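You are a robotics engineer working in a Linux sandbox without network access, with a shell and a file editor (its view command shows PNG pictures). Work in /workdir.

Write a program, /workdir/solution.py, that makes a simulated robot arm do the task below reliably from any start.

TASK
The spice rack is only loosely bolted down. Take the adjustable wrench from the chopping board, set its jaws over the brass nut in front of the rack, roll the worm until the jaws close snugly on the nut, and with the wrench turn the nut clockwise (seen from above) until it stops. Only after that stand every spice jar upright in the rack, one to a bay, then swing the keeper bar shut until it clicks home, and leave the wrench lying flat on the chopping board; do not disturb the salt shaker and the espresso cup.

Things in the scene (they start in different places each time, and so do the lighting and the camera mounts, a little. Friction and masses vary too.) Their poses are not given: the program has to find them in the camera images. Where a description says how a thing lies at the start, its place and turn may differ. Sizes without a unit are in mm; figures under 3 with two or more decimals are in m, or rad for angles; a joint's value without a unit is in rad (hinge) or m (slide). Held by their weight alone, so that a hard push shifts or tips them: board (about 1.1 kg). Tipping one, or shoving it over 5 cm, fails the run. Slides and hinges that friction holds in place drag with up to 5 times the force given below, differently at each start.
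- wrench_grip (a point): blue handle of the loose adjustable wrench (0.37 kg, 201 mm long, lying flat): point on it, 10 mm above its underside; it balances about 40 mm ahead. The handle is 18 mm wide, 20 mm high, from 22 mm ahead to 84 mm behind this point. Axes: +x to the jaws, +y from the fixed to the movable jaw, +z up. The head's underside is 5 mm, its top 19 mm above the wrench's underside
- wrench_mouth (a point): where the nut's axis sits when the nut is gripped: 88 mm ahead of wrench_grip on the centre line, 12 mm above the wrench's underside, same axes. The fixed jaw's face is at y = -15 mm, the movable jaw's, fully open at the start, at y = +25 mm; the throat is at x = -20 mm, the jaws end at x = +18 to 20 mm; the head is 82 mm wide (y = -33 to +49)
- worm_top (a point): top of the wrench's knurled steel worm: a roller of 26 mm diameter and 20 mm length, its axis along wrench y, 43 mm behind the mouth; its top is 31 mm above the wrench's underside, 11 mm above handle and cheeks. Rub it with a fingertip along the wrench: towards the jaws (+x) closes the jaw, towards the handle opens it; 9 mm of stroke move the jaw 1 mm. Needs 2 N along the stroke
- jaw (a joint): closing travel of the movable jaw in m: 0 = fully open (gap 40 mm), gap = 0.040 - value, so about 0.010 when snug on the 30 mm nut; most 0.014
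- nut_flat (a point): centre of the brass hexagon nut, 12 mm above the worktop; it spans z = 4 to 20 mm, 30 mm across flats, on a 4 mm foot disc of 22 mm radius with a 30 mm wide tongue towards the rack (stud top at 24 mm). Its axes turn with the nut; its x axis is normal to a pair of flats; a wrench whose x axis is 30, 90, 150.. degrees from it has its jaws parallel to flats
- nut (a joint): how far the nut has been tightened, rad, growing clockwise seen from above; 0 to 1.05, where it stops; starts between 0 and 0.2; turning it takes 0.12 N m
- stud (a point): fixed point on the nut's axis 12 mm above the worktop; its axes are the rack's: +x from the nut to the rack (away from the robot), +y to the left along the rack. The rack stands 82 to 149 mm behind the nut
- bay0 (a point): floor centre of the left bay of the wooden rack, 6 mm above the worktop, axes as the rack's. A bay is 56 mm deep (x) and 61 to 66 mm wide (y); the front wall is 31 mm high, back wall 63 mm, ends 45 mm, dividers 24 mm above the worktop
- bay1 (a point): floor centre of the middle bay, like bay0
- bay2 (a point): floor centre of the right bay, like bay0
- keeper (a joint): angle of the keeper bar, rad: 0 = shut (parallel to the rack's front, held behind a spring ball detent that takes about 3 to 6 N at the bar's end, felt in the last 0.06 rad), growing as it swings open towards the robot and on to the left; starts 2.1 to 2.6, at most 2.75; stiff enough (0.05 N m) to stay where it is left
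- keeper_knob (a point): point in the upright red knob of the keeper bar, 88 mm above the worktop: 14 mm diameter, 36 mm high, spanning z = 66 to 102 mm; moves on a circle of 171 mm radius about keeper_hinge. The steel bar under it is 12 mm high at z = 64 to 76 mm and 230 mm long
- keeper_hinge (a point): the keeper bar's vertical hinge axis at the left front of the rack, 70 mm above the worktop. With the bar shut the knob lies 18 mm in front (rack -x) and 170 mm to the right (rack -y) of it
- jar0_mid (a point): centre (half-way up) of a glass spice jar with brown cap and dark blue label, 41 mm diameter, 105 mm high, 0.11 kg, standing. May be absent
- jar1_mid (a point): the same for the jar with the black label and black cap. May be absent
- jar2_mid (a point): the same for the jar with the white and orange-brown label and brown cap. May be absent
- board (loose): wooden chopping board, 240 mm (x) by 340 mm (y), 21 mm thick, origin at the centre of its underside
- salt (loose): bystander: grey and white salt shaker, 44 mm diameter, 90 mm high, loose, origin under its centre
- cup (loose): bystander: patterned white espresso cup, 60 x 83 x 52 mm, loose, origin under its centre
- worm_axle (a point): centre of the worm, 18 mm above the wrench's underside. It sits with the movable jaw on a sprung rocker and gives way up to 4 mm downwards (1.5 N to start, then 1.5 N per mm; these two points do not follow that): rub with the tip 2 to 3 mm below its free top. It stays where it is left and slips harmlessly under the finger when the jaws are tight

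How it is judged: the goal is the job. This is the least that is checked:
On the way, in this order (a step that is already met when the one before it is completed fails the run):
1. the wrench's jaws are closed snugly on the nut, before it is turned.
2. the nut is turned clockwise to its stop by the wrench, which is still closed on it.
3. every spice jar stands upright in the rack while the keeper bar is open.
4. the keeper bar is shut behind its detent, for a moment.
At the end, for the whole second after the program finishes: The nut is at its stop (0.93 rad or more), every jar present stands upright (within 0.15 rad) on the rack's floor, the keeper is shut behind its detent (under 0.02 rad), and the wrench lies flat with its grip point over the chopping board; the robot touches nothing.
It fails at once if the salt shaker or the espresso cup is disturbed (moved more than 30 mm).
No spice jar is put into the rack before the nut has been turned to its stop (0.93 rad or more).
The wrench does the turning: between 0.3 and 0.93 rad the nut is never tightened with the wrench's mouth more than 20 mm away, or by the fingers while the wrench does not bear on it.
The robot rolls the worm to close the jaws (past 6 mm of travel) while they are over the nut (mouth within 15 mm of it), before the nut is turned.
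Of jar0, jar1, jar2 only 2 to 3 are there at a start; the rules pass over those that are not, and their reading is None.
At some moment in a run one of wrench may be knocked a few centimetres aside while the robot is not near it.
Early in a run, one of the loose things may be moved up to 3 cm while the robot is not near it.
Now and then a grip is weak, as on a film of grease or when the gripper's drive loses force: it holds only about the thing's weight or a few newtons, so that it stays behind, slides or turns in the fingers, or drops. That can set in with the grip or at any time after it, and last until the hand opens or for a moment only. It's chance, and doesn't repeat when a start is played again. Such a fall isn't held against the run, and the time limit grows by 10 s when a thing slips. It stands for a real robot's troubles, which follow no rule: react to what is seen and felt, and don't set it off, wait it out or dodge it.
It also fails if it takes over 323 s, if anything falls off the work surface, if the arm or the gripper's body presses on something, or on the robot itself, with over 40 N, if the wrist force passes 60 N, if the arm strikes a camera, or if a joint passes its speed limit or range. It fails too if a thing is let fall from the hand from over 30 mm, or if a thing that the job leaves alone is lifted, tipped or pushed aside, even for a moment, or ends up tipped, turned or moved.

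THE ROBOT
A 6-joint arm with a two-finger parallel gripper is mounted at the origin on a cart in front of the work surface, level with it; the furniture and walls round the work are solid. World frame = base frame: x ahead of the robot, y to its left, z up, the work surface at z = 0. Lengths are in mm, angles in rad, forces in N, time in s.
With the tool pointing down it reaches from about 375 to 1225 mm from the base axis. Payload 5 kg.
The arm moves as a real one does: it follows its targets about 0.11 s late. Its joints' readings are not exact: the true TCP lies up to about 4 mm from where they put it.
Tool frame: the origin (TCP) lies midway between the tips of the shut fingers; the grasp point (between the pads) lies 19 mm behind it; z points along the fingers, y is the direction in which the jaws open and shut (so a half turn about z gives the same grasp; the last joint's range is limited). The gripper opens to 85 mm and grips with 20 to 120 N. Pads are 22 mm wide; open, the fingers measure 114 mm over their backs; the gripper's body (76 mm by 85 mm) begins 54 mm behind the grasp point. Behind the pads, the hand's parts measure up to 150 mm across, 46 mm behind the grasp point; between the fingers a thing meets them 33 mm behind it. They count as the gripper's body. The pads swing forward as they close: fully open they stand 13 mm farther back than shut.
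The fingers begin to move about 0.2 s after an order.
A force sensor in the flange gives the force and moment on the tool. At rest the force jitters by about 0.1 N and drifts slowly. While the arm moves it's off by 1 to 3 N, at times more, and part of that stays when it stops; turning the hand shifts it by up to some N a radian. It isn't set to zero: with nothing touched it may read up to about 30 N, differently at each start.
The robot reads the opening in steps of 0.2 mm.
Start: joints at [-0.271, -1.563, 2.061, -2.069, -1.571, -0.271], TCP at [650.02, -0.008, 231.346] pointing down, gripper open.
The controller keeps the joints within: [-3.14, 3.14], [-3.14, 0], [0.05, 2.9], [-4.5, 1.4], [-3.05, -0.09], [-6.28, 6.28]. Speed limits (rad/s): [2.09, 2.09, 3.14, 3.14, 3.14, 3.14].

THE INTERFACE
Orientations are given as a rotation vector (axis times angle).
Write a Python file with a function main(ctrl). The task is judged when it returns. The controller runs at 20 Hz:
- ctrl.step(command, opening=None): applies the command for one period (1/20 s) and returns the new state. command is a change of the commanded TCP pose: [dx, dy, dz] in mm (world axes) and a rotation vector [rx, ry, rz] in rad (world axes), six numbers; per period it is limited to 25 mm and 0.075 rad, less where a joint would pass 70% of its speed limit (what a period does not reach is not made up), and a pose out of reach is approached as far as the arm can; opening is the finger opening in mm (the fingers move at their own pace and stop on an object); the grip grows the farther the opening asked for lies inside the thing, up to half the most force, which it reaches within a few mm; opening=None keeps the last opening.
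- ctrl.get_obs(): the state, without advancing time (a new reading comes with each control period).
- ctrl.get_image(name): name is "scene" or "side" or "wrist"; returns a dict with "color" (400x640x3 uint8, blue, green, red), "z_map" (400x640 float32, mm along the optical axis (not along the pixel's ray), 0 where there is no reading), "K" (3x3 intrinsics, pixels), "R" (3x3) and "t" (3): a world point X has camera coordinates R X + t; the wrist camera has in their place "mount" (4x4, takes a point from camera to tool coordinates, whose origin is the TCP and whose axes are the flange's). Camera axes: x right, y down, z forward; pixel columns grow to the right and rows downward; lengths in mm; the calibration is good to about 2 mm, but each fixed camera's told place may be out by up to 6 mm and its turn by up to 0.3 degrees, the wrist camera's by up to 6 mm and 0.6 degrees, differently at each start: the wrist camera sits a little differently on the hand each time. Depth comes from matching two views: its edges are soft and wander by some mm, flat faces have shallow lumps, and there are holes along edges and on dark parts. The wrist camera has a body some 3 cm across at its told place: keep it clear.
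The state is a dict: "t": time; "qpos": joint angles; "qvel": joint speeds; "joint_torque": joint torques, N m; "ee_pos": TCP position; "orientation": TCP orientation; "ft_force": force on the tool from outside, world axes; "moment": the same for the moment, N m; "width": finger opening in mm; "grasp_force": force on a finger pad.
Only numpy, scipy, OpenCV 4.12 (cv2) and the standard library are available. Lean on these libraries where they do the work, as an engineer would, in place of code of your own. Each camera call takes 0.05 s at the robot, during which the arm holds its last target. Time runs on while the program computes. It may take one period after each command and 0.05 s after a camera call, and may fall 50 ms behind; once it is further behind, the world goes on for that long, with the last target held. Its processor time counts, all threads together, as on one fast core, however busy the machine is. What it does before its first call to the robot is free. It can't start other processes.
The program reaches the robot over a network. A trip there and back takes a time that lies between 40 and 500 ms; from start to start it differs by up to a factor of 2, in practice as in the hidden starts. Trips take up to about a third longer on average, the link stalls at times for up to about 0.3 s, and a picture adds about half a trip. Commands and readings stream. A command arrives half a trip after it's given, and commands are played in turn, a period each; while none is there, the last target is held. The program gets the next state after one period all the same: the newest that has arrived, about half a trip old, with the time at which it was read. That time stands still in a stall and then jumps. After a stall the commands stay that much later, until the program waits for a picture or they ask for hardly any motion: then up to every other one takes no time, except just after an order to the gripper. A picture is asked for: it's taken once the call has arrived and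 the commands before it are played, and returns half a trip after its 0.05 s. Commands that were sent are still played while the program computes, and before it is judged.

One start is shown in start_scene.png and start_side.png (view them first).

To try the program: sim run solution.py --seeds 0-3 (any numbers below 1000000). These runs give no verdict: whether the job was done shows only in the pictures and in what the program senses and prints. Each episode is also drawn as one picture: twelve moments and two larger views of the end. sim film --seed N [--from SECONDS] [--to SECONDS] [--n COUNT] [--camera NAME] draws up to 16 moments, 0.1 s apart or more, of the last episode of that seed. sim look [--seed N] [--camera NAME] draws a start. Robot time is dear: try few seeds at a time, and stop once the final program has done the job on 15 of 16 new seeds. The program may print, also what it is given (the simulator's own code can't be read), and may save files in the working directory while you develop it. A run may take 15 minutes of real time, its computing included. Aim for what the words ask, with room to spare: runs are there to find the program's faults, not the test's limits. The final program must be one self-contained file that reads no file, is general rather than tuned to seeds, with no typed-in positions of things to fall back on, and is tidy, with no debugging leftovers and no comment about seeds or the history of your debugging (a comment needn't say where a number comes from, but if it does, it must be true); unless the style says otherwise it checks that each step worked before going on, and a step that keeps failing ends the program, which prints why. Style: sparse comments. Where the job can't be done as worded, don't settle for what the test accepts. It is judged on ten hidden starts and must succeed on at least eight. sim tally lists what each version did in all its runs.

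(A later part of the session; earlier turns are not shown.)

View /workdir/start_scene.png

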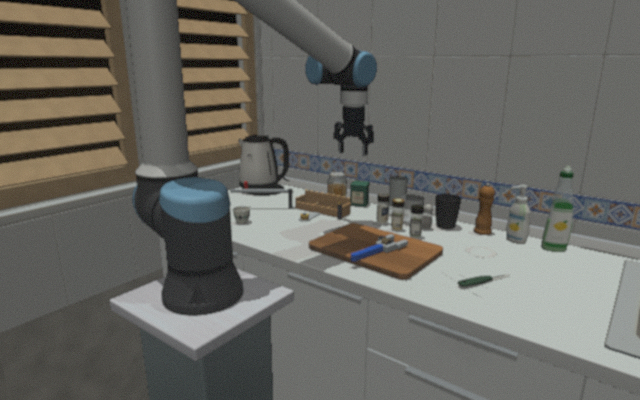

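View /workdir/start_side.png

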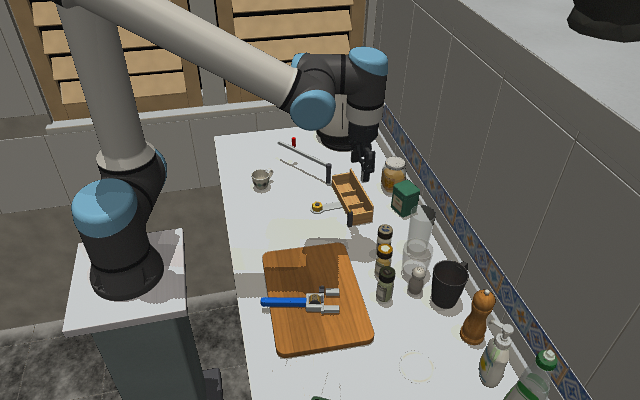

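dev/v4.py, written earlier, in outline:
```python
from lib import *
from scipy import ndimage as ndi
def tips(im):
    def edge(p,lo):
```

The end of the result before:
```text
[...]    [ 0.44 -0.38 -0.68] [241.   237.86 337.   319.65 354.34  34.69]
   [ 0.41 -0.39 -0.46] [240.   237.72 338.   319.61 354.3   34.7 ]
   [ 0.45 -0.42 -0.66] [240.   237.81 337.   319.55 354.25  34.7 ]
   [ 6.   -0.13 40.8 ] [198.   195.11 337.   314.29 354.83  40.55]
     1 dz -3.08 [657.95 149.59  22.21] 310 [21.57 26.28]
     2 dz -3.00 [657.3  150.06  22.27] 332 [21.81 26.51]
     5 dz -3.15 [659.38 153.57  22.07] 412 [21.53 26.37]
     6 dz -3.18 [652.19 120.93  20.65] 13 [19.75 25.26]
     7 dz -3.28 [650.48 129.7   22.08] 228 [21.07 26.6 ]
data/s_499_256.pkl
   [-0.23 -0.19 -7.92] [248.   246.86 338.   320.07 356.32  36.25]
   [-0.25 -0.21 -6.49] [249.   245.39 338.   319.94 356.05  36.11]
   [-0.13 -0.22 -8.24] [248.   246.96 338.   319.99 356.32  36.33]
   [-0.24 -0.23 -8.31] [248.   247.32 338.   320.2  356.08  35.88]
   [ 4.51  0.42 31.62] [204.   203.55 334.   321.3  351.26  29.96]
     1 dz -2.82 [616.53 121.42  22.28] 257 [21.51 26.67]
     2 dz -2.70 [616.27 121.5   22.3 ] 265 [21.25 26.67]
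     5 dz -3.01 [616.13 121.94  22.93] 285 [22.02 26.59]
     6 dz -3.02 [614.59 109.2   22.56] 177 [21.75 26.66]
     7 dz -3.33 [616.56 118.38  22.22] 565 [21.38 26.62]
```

```bash
cd /workdir; cat > dev/v5.py <<'E'
from v4 import *
def hmap(P,c,yaw,xr,yr,s):
    Q=P.reshape(-1,3);Q=Q[np.isfinite(Q[:,2])];R=np.array([[np.cos(yaw),-np.sin(yaw)],[np.sin(yaw),np.cos(yaw)]])
    L=(Q[:,:2]-c)@R;i=np.round((xr[1]-L[:,0])*s).astype(int);j=np.round((yr[1]-L[:,1])*s).astype(int)
    H=np.full((int((xr[1]-xr[0])*s),int((yr[1]-yr[0])*s)),-99.);ok=(i>=0)&(i<H.shape[0])&(j>=0)&(j<H.shape[1])
    np.maximum.at(H,(i[ok],j[ok]),Q[ok,2]);return H
def col(H,lo,hi):
    h=cv2.applyColorMap(np.uint8(np.clip((H-lo)/(hi-lo),0,1)*255),cv2.COLORMAP_TURBO);h[H<-90]=0;return h
def load(f):
    out,log=pickle.load(open(f,'rb'))
    e=np.median([tips(out[i][1])[0] for i in (1,2,5,6)],0)+[0,0,4.5];Ps=[None]
    for n,im,o in out[1:]:
        im['mount']=im['mount'].copy();im['mount'][:3,3]-=e
        Ps.append(level(cloud(im,o),o['ee_pos'])[0])
    return out,Ps
if __name__=='__main__':
  rows=[]
  for f in fs:
    out,Ps=load(f)
    A=[hmap(Ps[i],np.array([650,0]),0,(-150,150),(-200,250),1) for i in (1,5,6)]
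    rows.append(np.hstack([col(a,-5,80) for a in A]))
    for a,b in ((0,1),(1,2)):
        best={}
        for dx in range(-6,7):
          for dy in range(-6,7):
            B=np.roll(A[b],(dx,dy),(0,1));m=(B>-90)&(A[a]>-90)&(B<70)&(A[a]<70);best[dx,dy]=np.minimum(abs(B-A[a])[m],15).mean()
        k=min(best,key=best.get)
        try: print(f,a,b,[k[0]+0.5*(best[k[0]-1,k[1]]-best[k[0]+1,k[1]])/(max(best[k[0]-1,k[1]],best[k[0]+1,k[1]])-best[k]),k[1]+0.5*(best[k[0],k[1]-1]-best[k[0],k[1]+1])/(max(best[k[0],k[1]-1],best[k[0],k[1]+1])-best[k])])
        except: print(k)
  cv2.imwrite('pics/a.png',np.vstack(rows))
  cv2.imwrite('pics/b.png',np.hstack([out[7][1]['color'],out[6][1]['color']]))
E
python3 dev/v5.py
```

View /workdir/pics/a.png

View /workdir/pics/b.png

```text
data/s_401_219.pkl 0 1 [np.float64(0.33882670437615936), np.float64(-0.3734069221913185)]
data/s_401_219.pkl 1 2 [np.float64(-0.31791315968490147), np.float64(-0.18484222495216665)]
data/s_407_205.pkl 0 1 [np.float64(-0.18554668334656368), np.float64(-0.24486764200358196)]
data/s_407_205.pkl 1 2 [np.float64(0.11490735133521608), np.float64(-0.12753916811037835)]
data/s_430_236.pkl 0 1 [np.float64(0.3755199395770726), np.float64(0.2963035801220667)]
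data/s_430_236.pkl 1 2 [np.float64(0.1366833207614606), np.float64(-0.3995536952262957)]
data/s_499_256.pkl 0 1 [np.float64(0.49798737707718516), np.float64(0.17360994877006697)]
data/s_499_256.pkl 1 2 [np.float64(0.021653392804425742), np.float64(-0.3626799272121709)]
```

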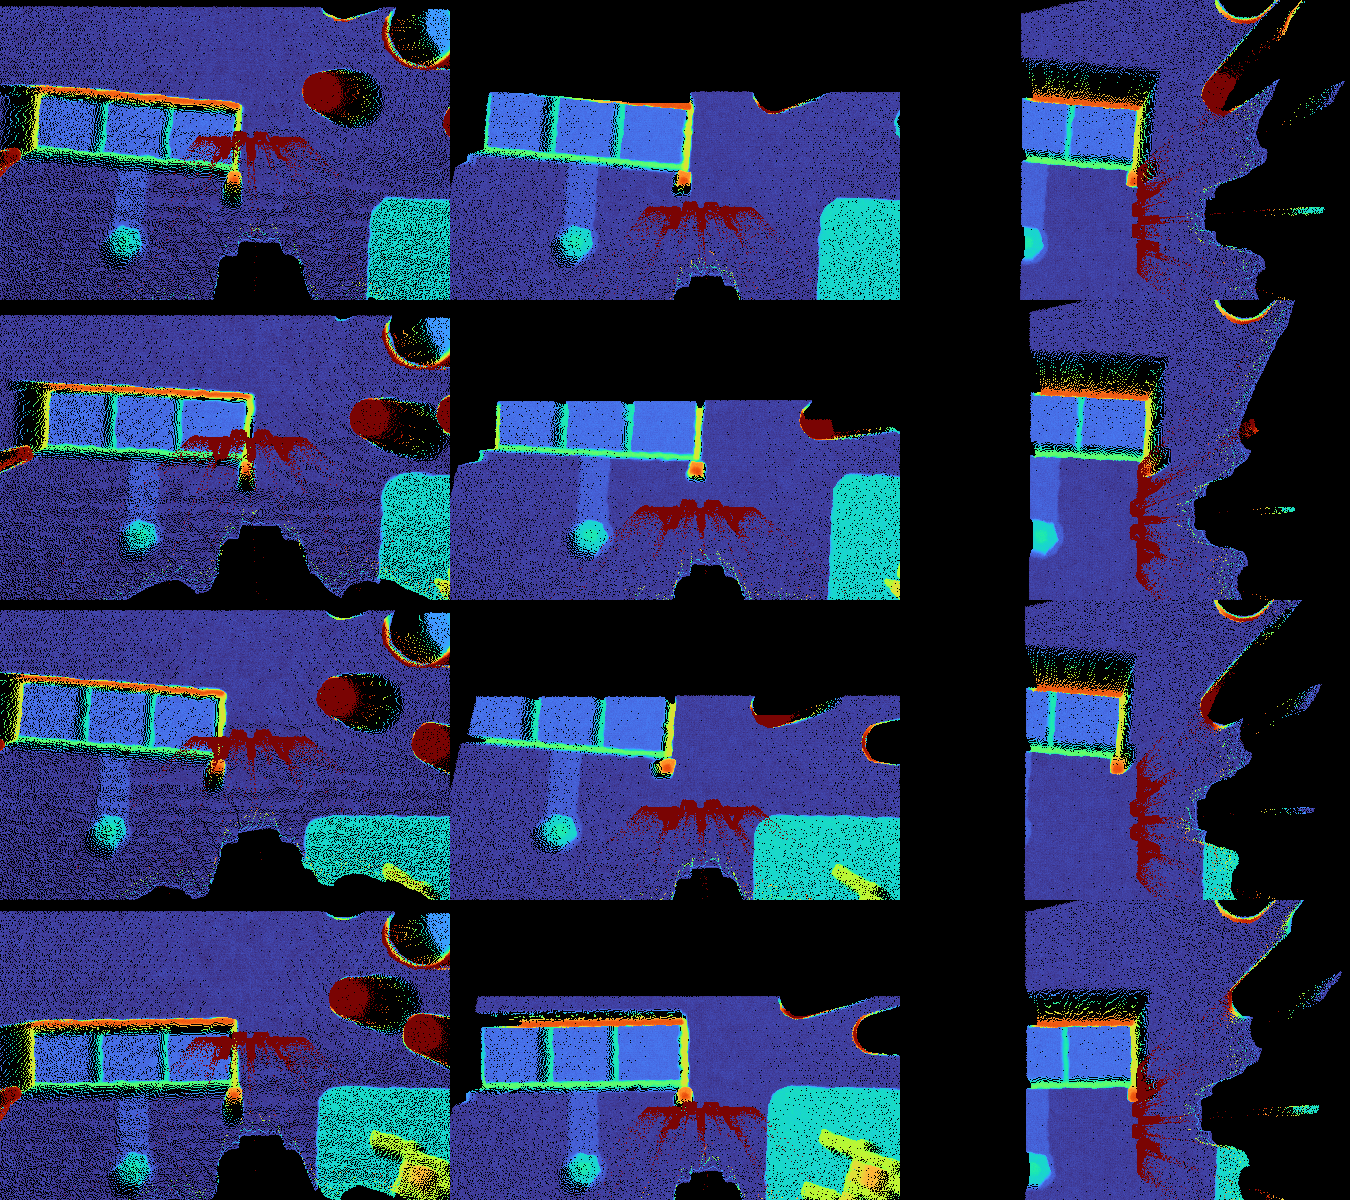

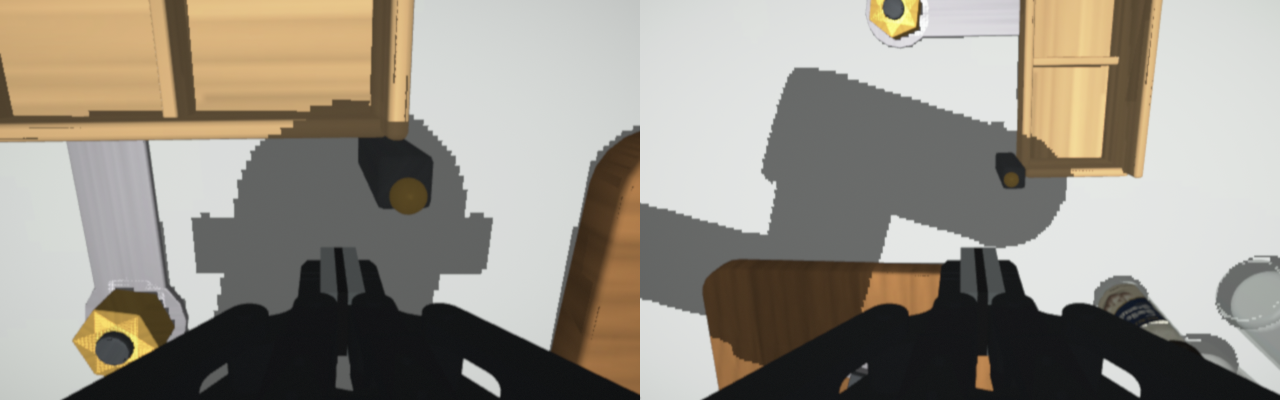

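```bash
cd /workdir; cat > dev/v6.py <<'E'
from v5 import *
from scipy.optimize import least_squares
def rot(a): return np.array([[np.cos(a),-np.sin(a)],[np.sin(a),np.cos(a)]])
def box(L,x0,x1,y0,y1):
    a=np.abs(L[...,0]-(x0+x1)/2)-(x1-x0)/2;b=np.abs(L[...,1]-(y0+y1)/2)-(y1-y0)/2
    return np.hypot(np.maximum(a,0),np.maximum(b,0))+np.minimum(np.maximum(a,b),0)
B=[(-84,30,-9,9),(22,66,-21,21),(62,68,-33,49),(64,106,-30,-15),(71,108,25,40)]
def contour(P,L):
    bad=np.isnan(P[...,2]);idx=ndi.distance_transform_edt(bad,return_distances=False,return_indices=True);P=P[tuple(idx)]
    out=[]
    for a,b in ((P[1:],P[:-1]),(P[:,1:],P[:,:-1])):
        m=(a[...,2]>L)!=(b[...,2]>L);a,b=a[m],b[m];t=(L-a[:,2])/(b[:,2]-a[:,2]);out.append(a+(b-a)*t[:,None])
    return np.vstack(out)
acc=[];ac2=[]
for f in fs:
    out,Ps=load(f)
    n,im,o=out[4];P=Ps[4];C=pose(im,o)[:3,3]
    print('board',np.nanmedian(P[...,2][abs(P[...,2]-21)<4]))
    Q=contour(P,31);U=Q+(C-Q)*(9/(C[2]-31))
    yaw=Rot.from_rotvec(o['orientation']).as_matrix();yaw=np.arctan2(yaw[1,0],yaw[0,0])
    def res(x):
        return np.min([box((X[:,:2]-x[:2])@rot(x[2]),*b) for b in B for X in(Q,U)],0)
    x=np.r_[o['ee_pos'][:2],yaw]
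    for sc in(5,1): x=least_squares(res,x,loss='cauchy',f_scale=sc,x_scale=[1,1,.01]).x
    print(x,np.median(abs(res(x))))
    H=hmap(P-[0,0,21],x[:2],x[2],(-95,120),(-45,60),2);H[H<-90]=np.nan;acc.append(H)
    P=Ps[1];m=(abs(P[...,2]-62)<3)&(P[...,0]>700)&(P[...,1]>0)&(P[...,0]<830)&(P[...,1]<280);Q=P[m][:,:2]
    for i in range(3):
        c=np.polyfit(Q[:,1],Q[:,0],1);r=Q[:,0]-np.polyval(c,Q[:,1]);Q=Q[abs(r)<[15,6,4][i]]
    th=-np.arctan(c[0])
    hsv=cv2.cvtColor(out[1][1]['color'],cv2.COLOR_BGR2HSV);m=(P[...,2]>16)&(P[...,2]<22)&(hsv[...,1]>100)&(P[...,1]>-40)&(P[...,0]<690);c=np.median(P[m],0)
    m=(P[...,2]>18)&(np.hypot(P[...,0]-c[0],P[...,1]-c[1])<25);c=P[m].mean(0);print('nut',c,th)
    for i in (1,5):
        H=hmap(Ps[i],c[:2],th,(-30,170),(-130,150),1);H[H<-90]=np.nan;ac2.append(H)
H=np.nan_to_num(np.nanmedian(acc,0),nan=-99);I=cv2.resize(col(H,0,32),None,fx=2.5,fy=2.5,interpolation=0)
def grid(I,x1,y1,s,st):
    for k in range(-200,200,st):
        r=int((x1-k)*s);c=int((y1-k)*s)
        cv2.line(I,(0,r),(I.shape[1],r),(255,255,255),1);cv2.line(I,(c,0),(c,I.shape[0]),(255,255,255),1)
        cv2.putText(I,str(k),(0,r),0,.4,(255,255,255));cv2.putText(I,str(k),(c,10),0,.4,(255,255,255))
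grid(I,120,60,5,10);cv2.imwrite('pics/a.png',I)
H=np.nan_to_num(np.nanmedian(ac2,0),nan=-99);I=cv2.resize(col(H,0,80),None,fx=5,fy=5,interpolation=0);grid(I,170,150,5,20);cv2.imwrite('pics/b.png',I)
E
python3 dev/v6.py 2>&1 | grep -v Warn
```

View /workdir/pics/a.png

View /workdir/pics/b.png

```text
board 20.24615898519334
[ 429.61 -242.28   -0.41] 7.9019863329354365
nut [644.81 128.35  26.27] -0.08701638376681062
board 20.211497717874245
[ 442.15 -212.44   -0.34] 9.439624176119807
nut [649.84 113.08  26.24] -0.05087267878775942
board 20.39624237475386
[ 453.1  -209.62    0.98] 9.062711854445816
nut [656.44 146.94  26.07] -0.084472282223023
board 20.35151806182424
[ 507.64 -221.99    1.27] 10.613493182270684
Traceback (most recent call last):
  File "/workdir/dev/v6.py", line 29, in <module>
    c=np.polyfit(Q[:,1],Q[:,0],1);r=Q[:,0]-np.polyval(c,Q[:,1]);Q=Q[abs(r)<[15,6,4][i]]
TypeError: expected non-empty vector for x
```

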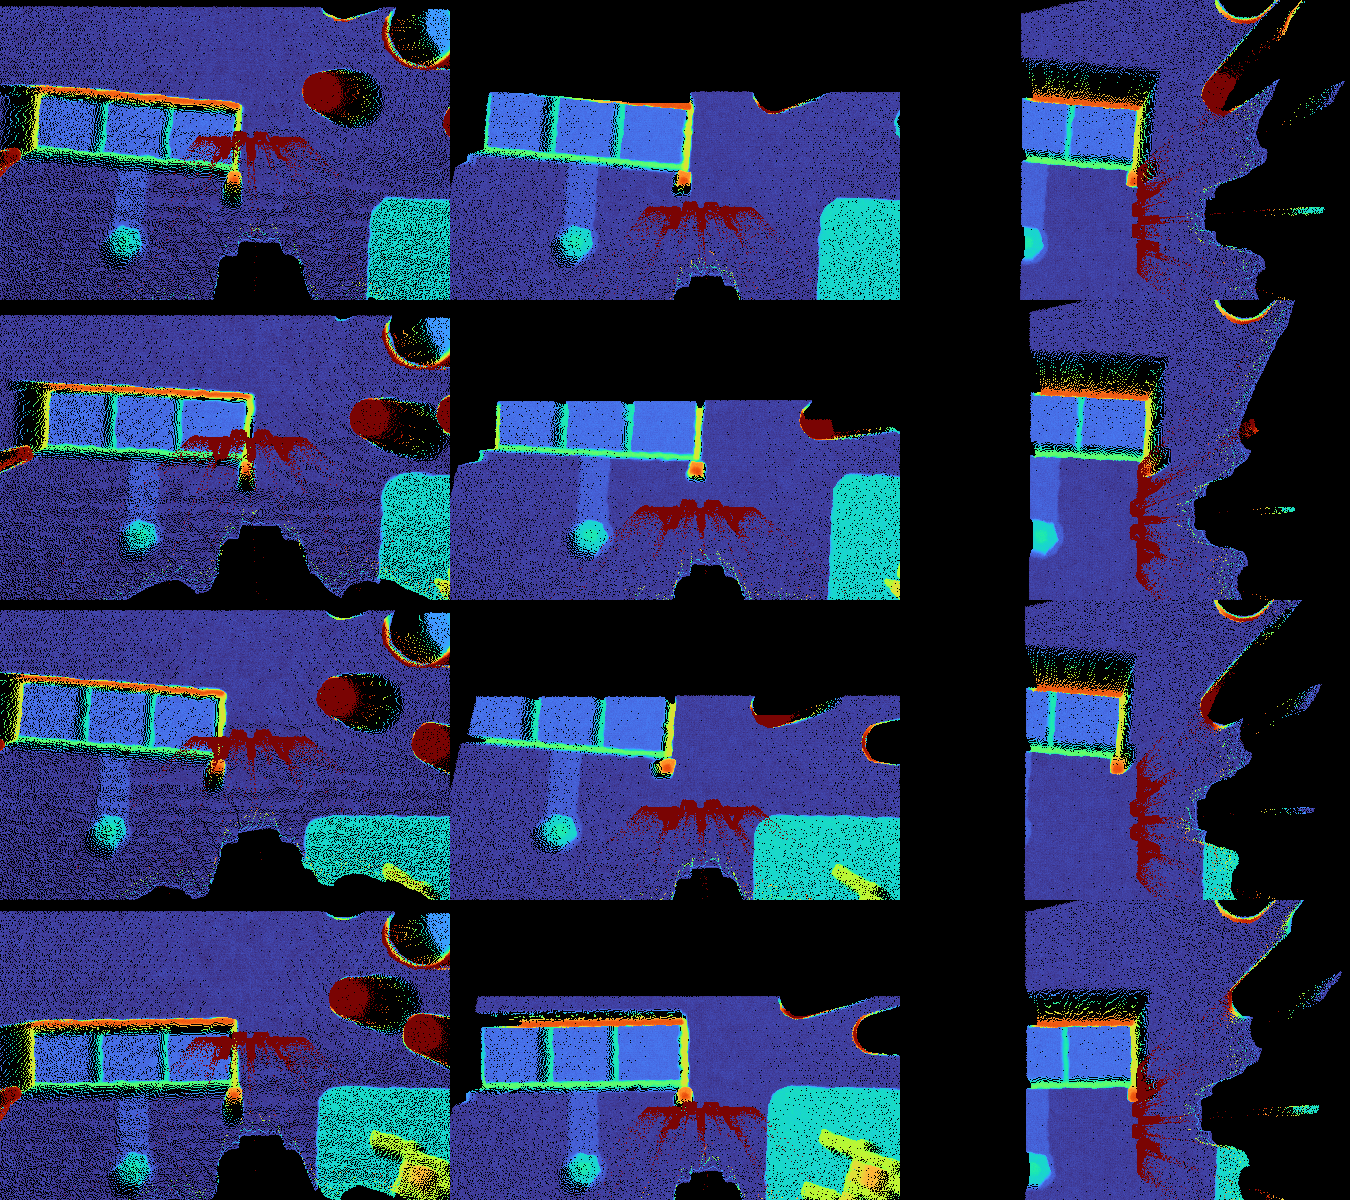

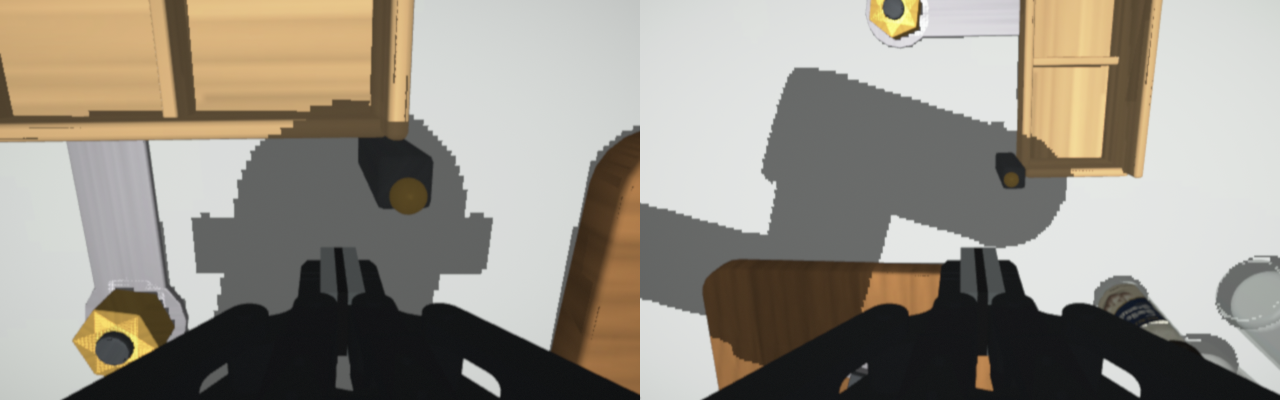

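```bash
cd /workdir; sed -i 's/(P\[...,1\]>0)&(P\[...,0\]<830)/(P[...,1]>40)\&(P[...,0]<830)/; s/\[15,6,4\]/[40,10,4]/' dev/v6.py; sed -i 's/    def res(x):/    k=np.abs(np.nan_to_num((Q[:,:2]-o["ee_pos"][:2])@rot(yaw))[:,1])<55;Q=Q[k];U=U[k]\n    def res(x):/' dev/v6.py;  python3 dev/v6.py 2>&1 | grep -v Warn
```

View /workdir/pics/a.png

View /workdir/pics/b.png

```text
board 20.24615898519334
[ 429.62 -242.27   -0.41] 0.9243088276608464
nut [644.81 128.35  26.27] -0.08718302533397439
board 20.211497717874245
[ 442.16 -212.45   -0.34] 0.7658796723635515
nut [649.84 113.08  26.24] -0.05032048001322654
board 20.39624237475386
[ 453.1  -209.61    0.98] 0.7593947593503003
nut [656.44 146.94  26.07] -0.08533164675333636
board 20.35151806182424
[ 508.06 -220.61    1.27] 1.431520896618149
Traceback (most recent call last):
  File "/workdir/dev/v6.py", line 30, in <module>
    c=np.polyfit(Q[:,1],Q[:,0],1);r=Q[:,0]-np.polyval(c,Q[:,1]);Q=Q[abs(r)<[40,10,4][i]]
TypeError: expected non-empty vector for x
```

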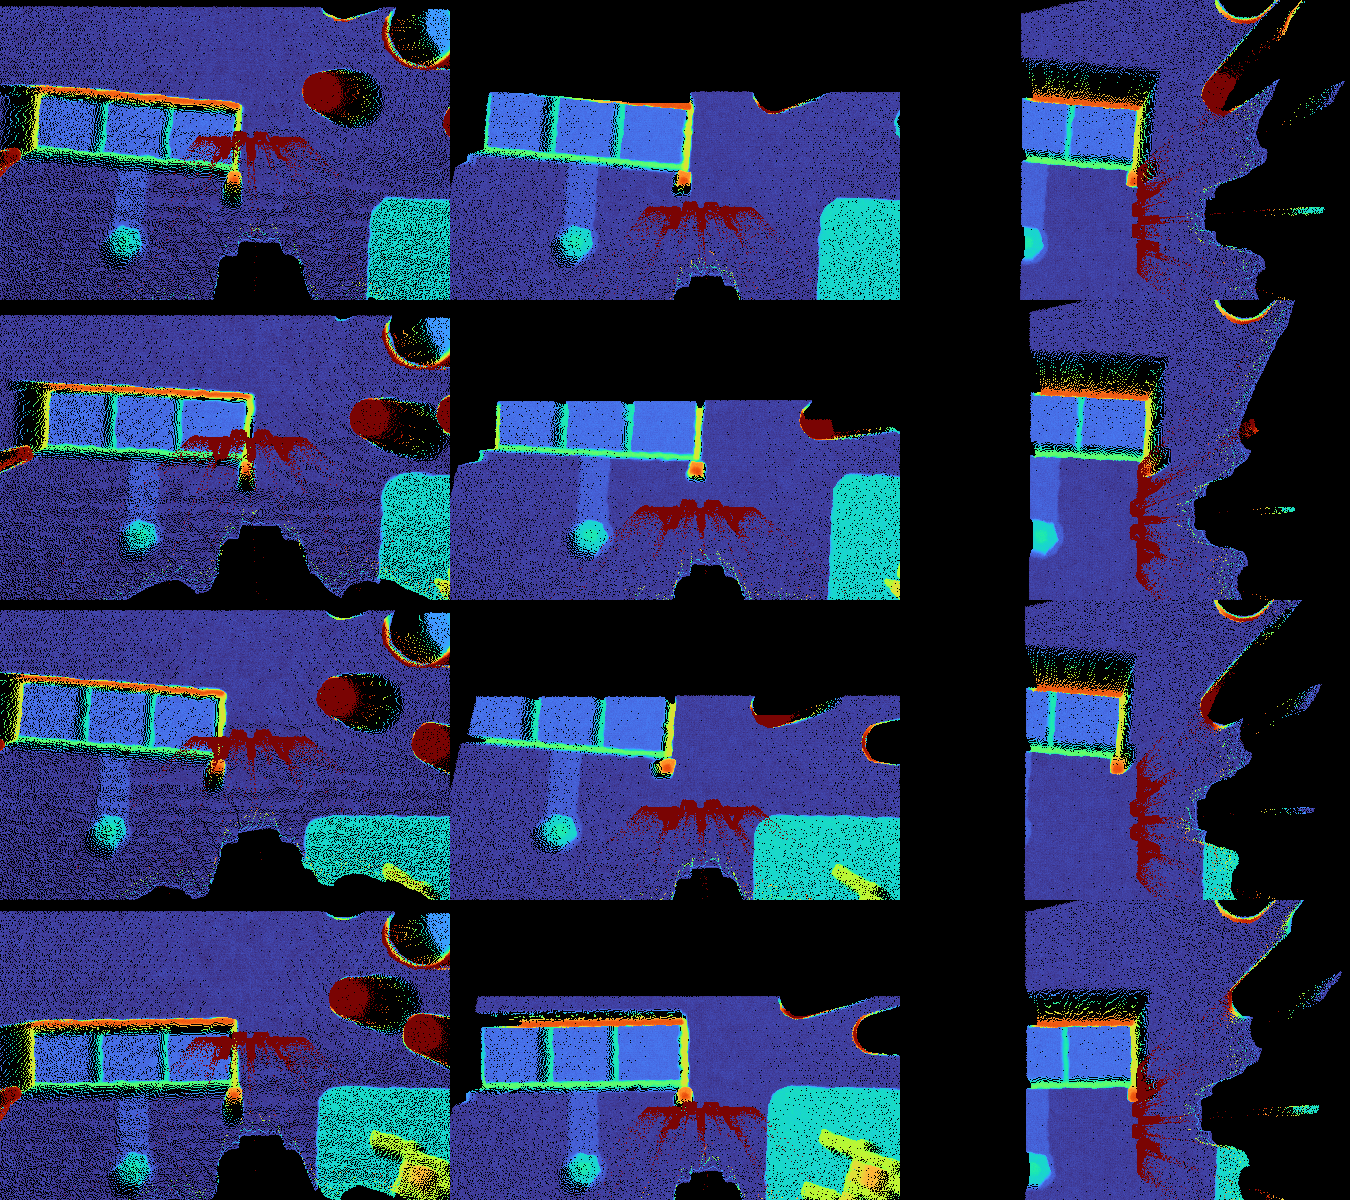

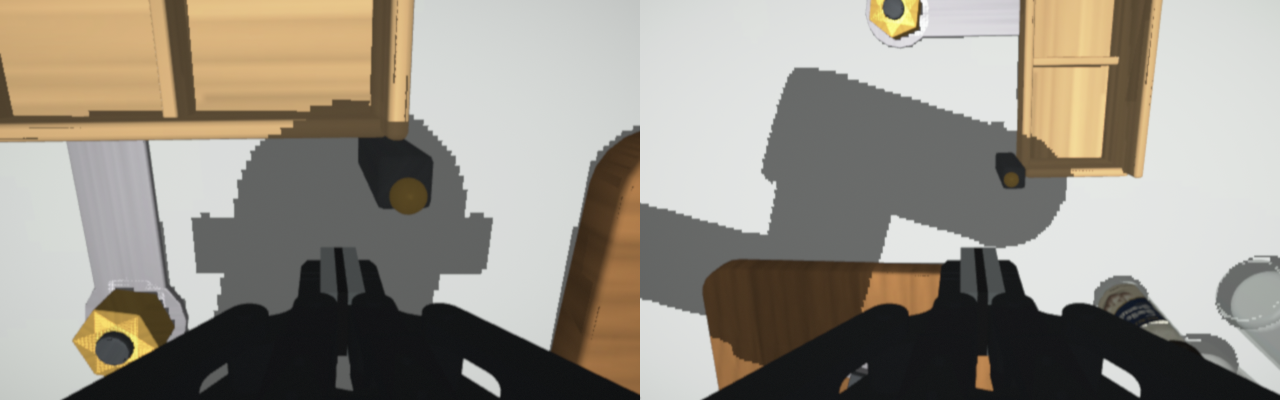

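```bash
cd /workdir; sed -i 's/(P\[...,0\]>700)/(P[...,0]>735)/; s/(abs(P\[...,2\]-62)<3)/(abs(P[...,2]-62)<5)/' dev/v6.py;  python3 dev/v6.py 2>&1 | grep -v Warn
```

```text
board 20.24615898519334
[ 429.62 -242.27   -0.41] 0.9243088276608464
Traceback (most recent call last):
  File "/workdir/dev/v6.py", line 30, in <module>
    c=np.polyfit(Q[:,1],Q[:,0],1);r=Q[:,0]-np.polyval(c,Q[:,1]);Q=Q[abs(r)<[40,10,4][i]]
TypeError: expected non-empty vector for x
```

```bash
cd /workdir; python3 - <<'E'
s=open('dev/v6.py').read()
s=s.replace("Q=P[m][:,:2]\n","Q=P[m][:,:2];Q=Q[abs(Q[:,0]-np.median(Q[:,0]))<14]\n").replace("[40,10,4]","[12,6,4]")
open('dev/v6.py','w').write(s)
E
python3 dev/v6.py 2>&1 | grep -v Warn; ls -la pics/a.png
```

```text
  return _methods._mean(a, axis=axis, dtype=dtype,
  ret = ret.dtype.type(ret / rcount)
board 20.24615898519334
[ 429.62 -242.27   -0.41] 0.9243088276608464
Traceback (most recent call last):
  File "/workdir/dev/v6.py", line 30, in <module>
    c=np.polyfit(Q[:,1],Q[:,0],1);r=Q[:,0]-np.polyval(c,Q[:,1]);Q=Q[abs(r)<[12,6,4][i]]
TypeError: expected non-empty vector for x
-rw-r--r-- 1 agent agent 2319942 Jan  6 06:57 pics/a.png
```

```bash
cd /workdir; sed -i 's/(abs(P\[...,2\]-62)<5)/(abs(P[...,2]-65)<10)/' dev/v6.py; cat >> dev/v6.py <<'E'
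np.set_printoptions(precision=0,linewidth=250)
print(H[10:100,150+35]);print(H[55,30:270])
E
python3 dev/v6.py 2>&1 | grep -v Warn; ls -la pics/a.png
```

```text
  return _methods._mean(a, axis=axis, dtype=dtype,
  ret = ret.dtype.type(ret / rcount)
board 20.24615898519334
[ 429.62 -242.27   -0.41] 0.9243088276608464
Traceback (most recent call last):
  File "/workdir/dev/v6.py", line 30, in <module>
    c=np.polyfit(Q[:,1],Q[:,0],1);r=Q[:,0]-np.polyval(c,Q[:,1]);Q=Q[abs(r)<[12,6,4][i]]
TypeError: expected non-empty vector for x
-rw-r--r-- 1 agent agent 2319942 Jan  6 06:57 pics/a.png
```

```bash
cd /workdir; sed -n 28,32p dev/v6.py; cat > dev/t.py <<'E'
from v5 import *
out,Ps=load(fs[0]);P=Ps[1]
for v in range(92,115): print(P[v,200])
E
python3 dev/t.py
```

```text
    P=Ps[1];m=(abs(P[...,2]-65)<10)&(P[...,0]>735)&(P[...,1]>40)&(P[...,0]<830)&(P[...,1]<280);Q=P[m][:,:2];Q=Q[abs(Q[:,0]-np.median(Q[:,0]))<14]
    for i in range(3):
        c=np.polyfit(Q[:,1],Q[:,0],1);r=Q[:,0]-np.polyval(c,Q[:,1]);Q=Q[abs(r)<[12,6,4][i]]
    th=-np.arctan(c[0])
    hsv=cv2.cvtColor(out[1][1]['color'],cv2.COLOR_BGR2HSV);m=(P[...,2]>16)&(P[...,2]<22)&(hsv[...,1]>100)&(P[...,1]>-40)&(P[...,0]<690);c=np.median(P[m],0)
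[716.38 120.89   0.55]
[715.49 121.05   0.29]
[714.61 120.95   0.86]
[713.73 120.92   1.21]
[712.78 121.52  -0.47]
[711.87 121.77  -1.01]
[711.01 121.51   0.08]
[710.11 121.65  -0.11]
[709.22 121.61   0.27]
[708.41 121.08   2.21]
[707.56 120.83   3.25]
[706.98 118.95   9.52]
[706.39 117.29  15.04]
[705.95 114.93  22.81]
[705.59 112.3   31.39]
[705.22 109.9   39.26]
[704.86 107.71  46.46]
[704.53 105.49  53.73]
[704.17 103.58  60.  ]
[703.43 103.55  60.32]
[702.78 103.09  61.98]
[702.17 102.52  64.  ]
[701.24 103.27  61.83]
```

```bash
cd /workdir; sed -i 's/(P\[...,0\]>735)/(P[...,0]>660)/; s/(abs(P\[...,2\]-65)<10)/(abs(P[...,2]-62)<4)/; s/(P\[...,0\]<690)/(P[...,0]<np.median(Q[:,0])-110)/' dev/v6.py; python3 dev/v6.py 2>&1 | grep -v Warn; ls -la pics/a.png
```

```text
  H=np.nan_to_num(np.nanmedian(acc,0),nan=-99);I=cv2.resize(col(H,0,32),None,fx=2.5,fy=2.5,interpolation=0)
  H=np.nan_to_num(np.nanmedian(ac2,0),nan=-99);I=cv2.resize(col(H,0,80),None,fx=5,fy=5,interpolation=0);grid(I,170,150,5,20);cv2.imwrite('pics/b.png',I)
board 20.24615898519334
[ 429.62 -242.27   -0.41] 0.9243088276608464
nut [559.84 124.3   21.13] -0.09152962393722511
board 20.211497717874245
[ 442.16 -212.45   -0.34] 0.7658796723635515
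nut [566.53 108.96  23.29] -0.050170361107016295
board 20.39624237475386
[ 453.1  -209.61    0.98] 0.7593947593503003
nut [570.67 139.57  22.62] -0.08544372872465783
board 20.35151806182424
[ 508.06 -220.61    1.27] 1.431520896618149
nut [532.58 115.69  21.95] 0.014072911120151388
[-0.  0.  0. -0.  1.  1. -0.  0.  2.  1.  1.  4. 34. 55. 62. 63. 63. 63. 59. 56. 32. 26. 22. 27. 18. 14. 18. 19. 18. 18. 17. 17. 14. 14.  9. 16. 13. 15. 22. 15. 15. 14. 13. 14. 13. 10. 13.  9.  8. 10. 10. 10. 15. 15. 22. 20. 18. 20. 21. 22. 21. 21.
 24. 21. 22. 20. 21. 20. 21. 19. 21. 17. 21. 23. 25. 29. 31. 31. 31. 31. 27. 25. 19.  9.  5.  2.  0.  1.  1.  1.]
[ 23. -99.  23. -99. -99. -99.  30. -99.  31. -99. -99. -99.  38.  40. -99.  41.  43.  44.  44.  44.  43.  23.  17.   6.   7.   7.   6.   6.   6.   7.   6.   7.   7.   6.   7.   7.   6.   6.   7.   6.   6.   6.   6.   7.   6.   6.   7.   6.   6.
   6.   6.   6.   6.   6.   6.   6.   6.   6.   7.   6.   6.   6.   7.   6.   6.   6.   7.   7.   6.   6.   6.   6.   6.   6.   7.   7.   8.  10.  13.  12.  15.  20.  18.  19.  22.  23.  24.  24.  24.  22.  13.   8.   6.   6.   6.   6.   7.   7.
   7.   6.   6.   7.   6.   7.   6.   6.   6.   7.   6.   6.   6.   7.   6.   6.   6.   6.   6.   6.   6.   6.   6.   6.   7.   6.   7.   6.   6.   7.   6.   7.   6.   6.   6.   6.   6.   6.   6.   7.   6.   6.   6.   7.   6.   7.   7.   9.  12.
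  13.  17.  19.  22.  23.  24.  24.  24.  10.   7.   6.   7.   6.   6.   6.   6.   6.   7.   6.   7.   7.   6.   6.   7.   7.   6.   7.   6.   7.   6.   6.   7.   6.   6.   6.   6.   6.   6.   7.   6.   6.   6.   6.   6.   7.   7.   7.   6.   6.
   7.   7.   6.   7.   6.   6.   6.   6.   6.   7.   6.   6.   6.   6.   6.   7.   7.   7.   6.  10.   8.  14.  35.  41.  44.  46.  45.  43.  35.  11.   2.   1.   0.   1.   0.   1.  -1.   0.   0.   1.   1.  -0.   1.   1.]
-rw-r--r-- 1 agent agent 408713 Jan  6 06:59 pics/a.png
```

View /workdir/pics/a.png

View /workdir/pics/b.png

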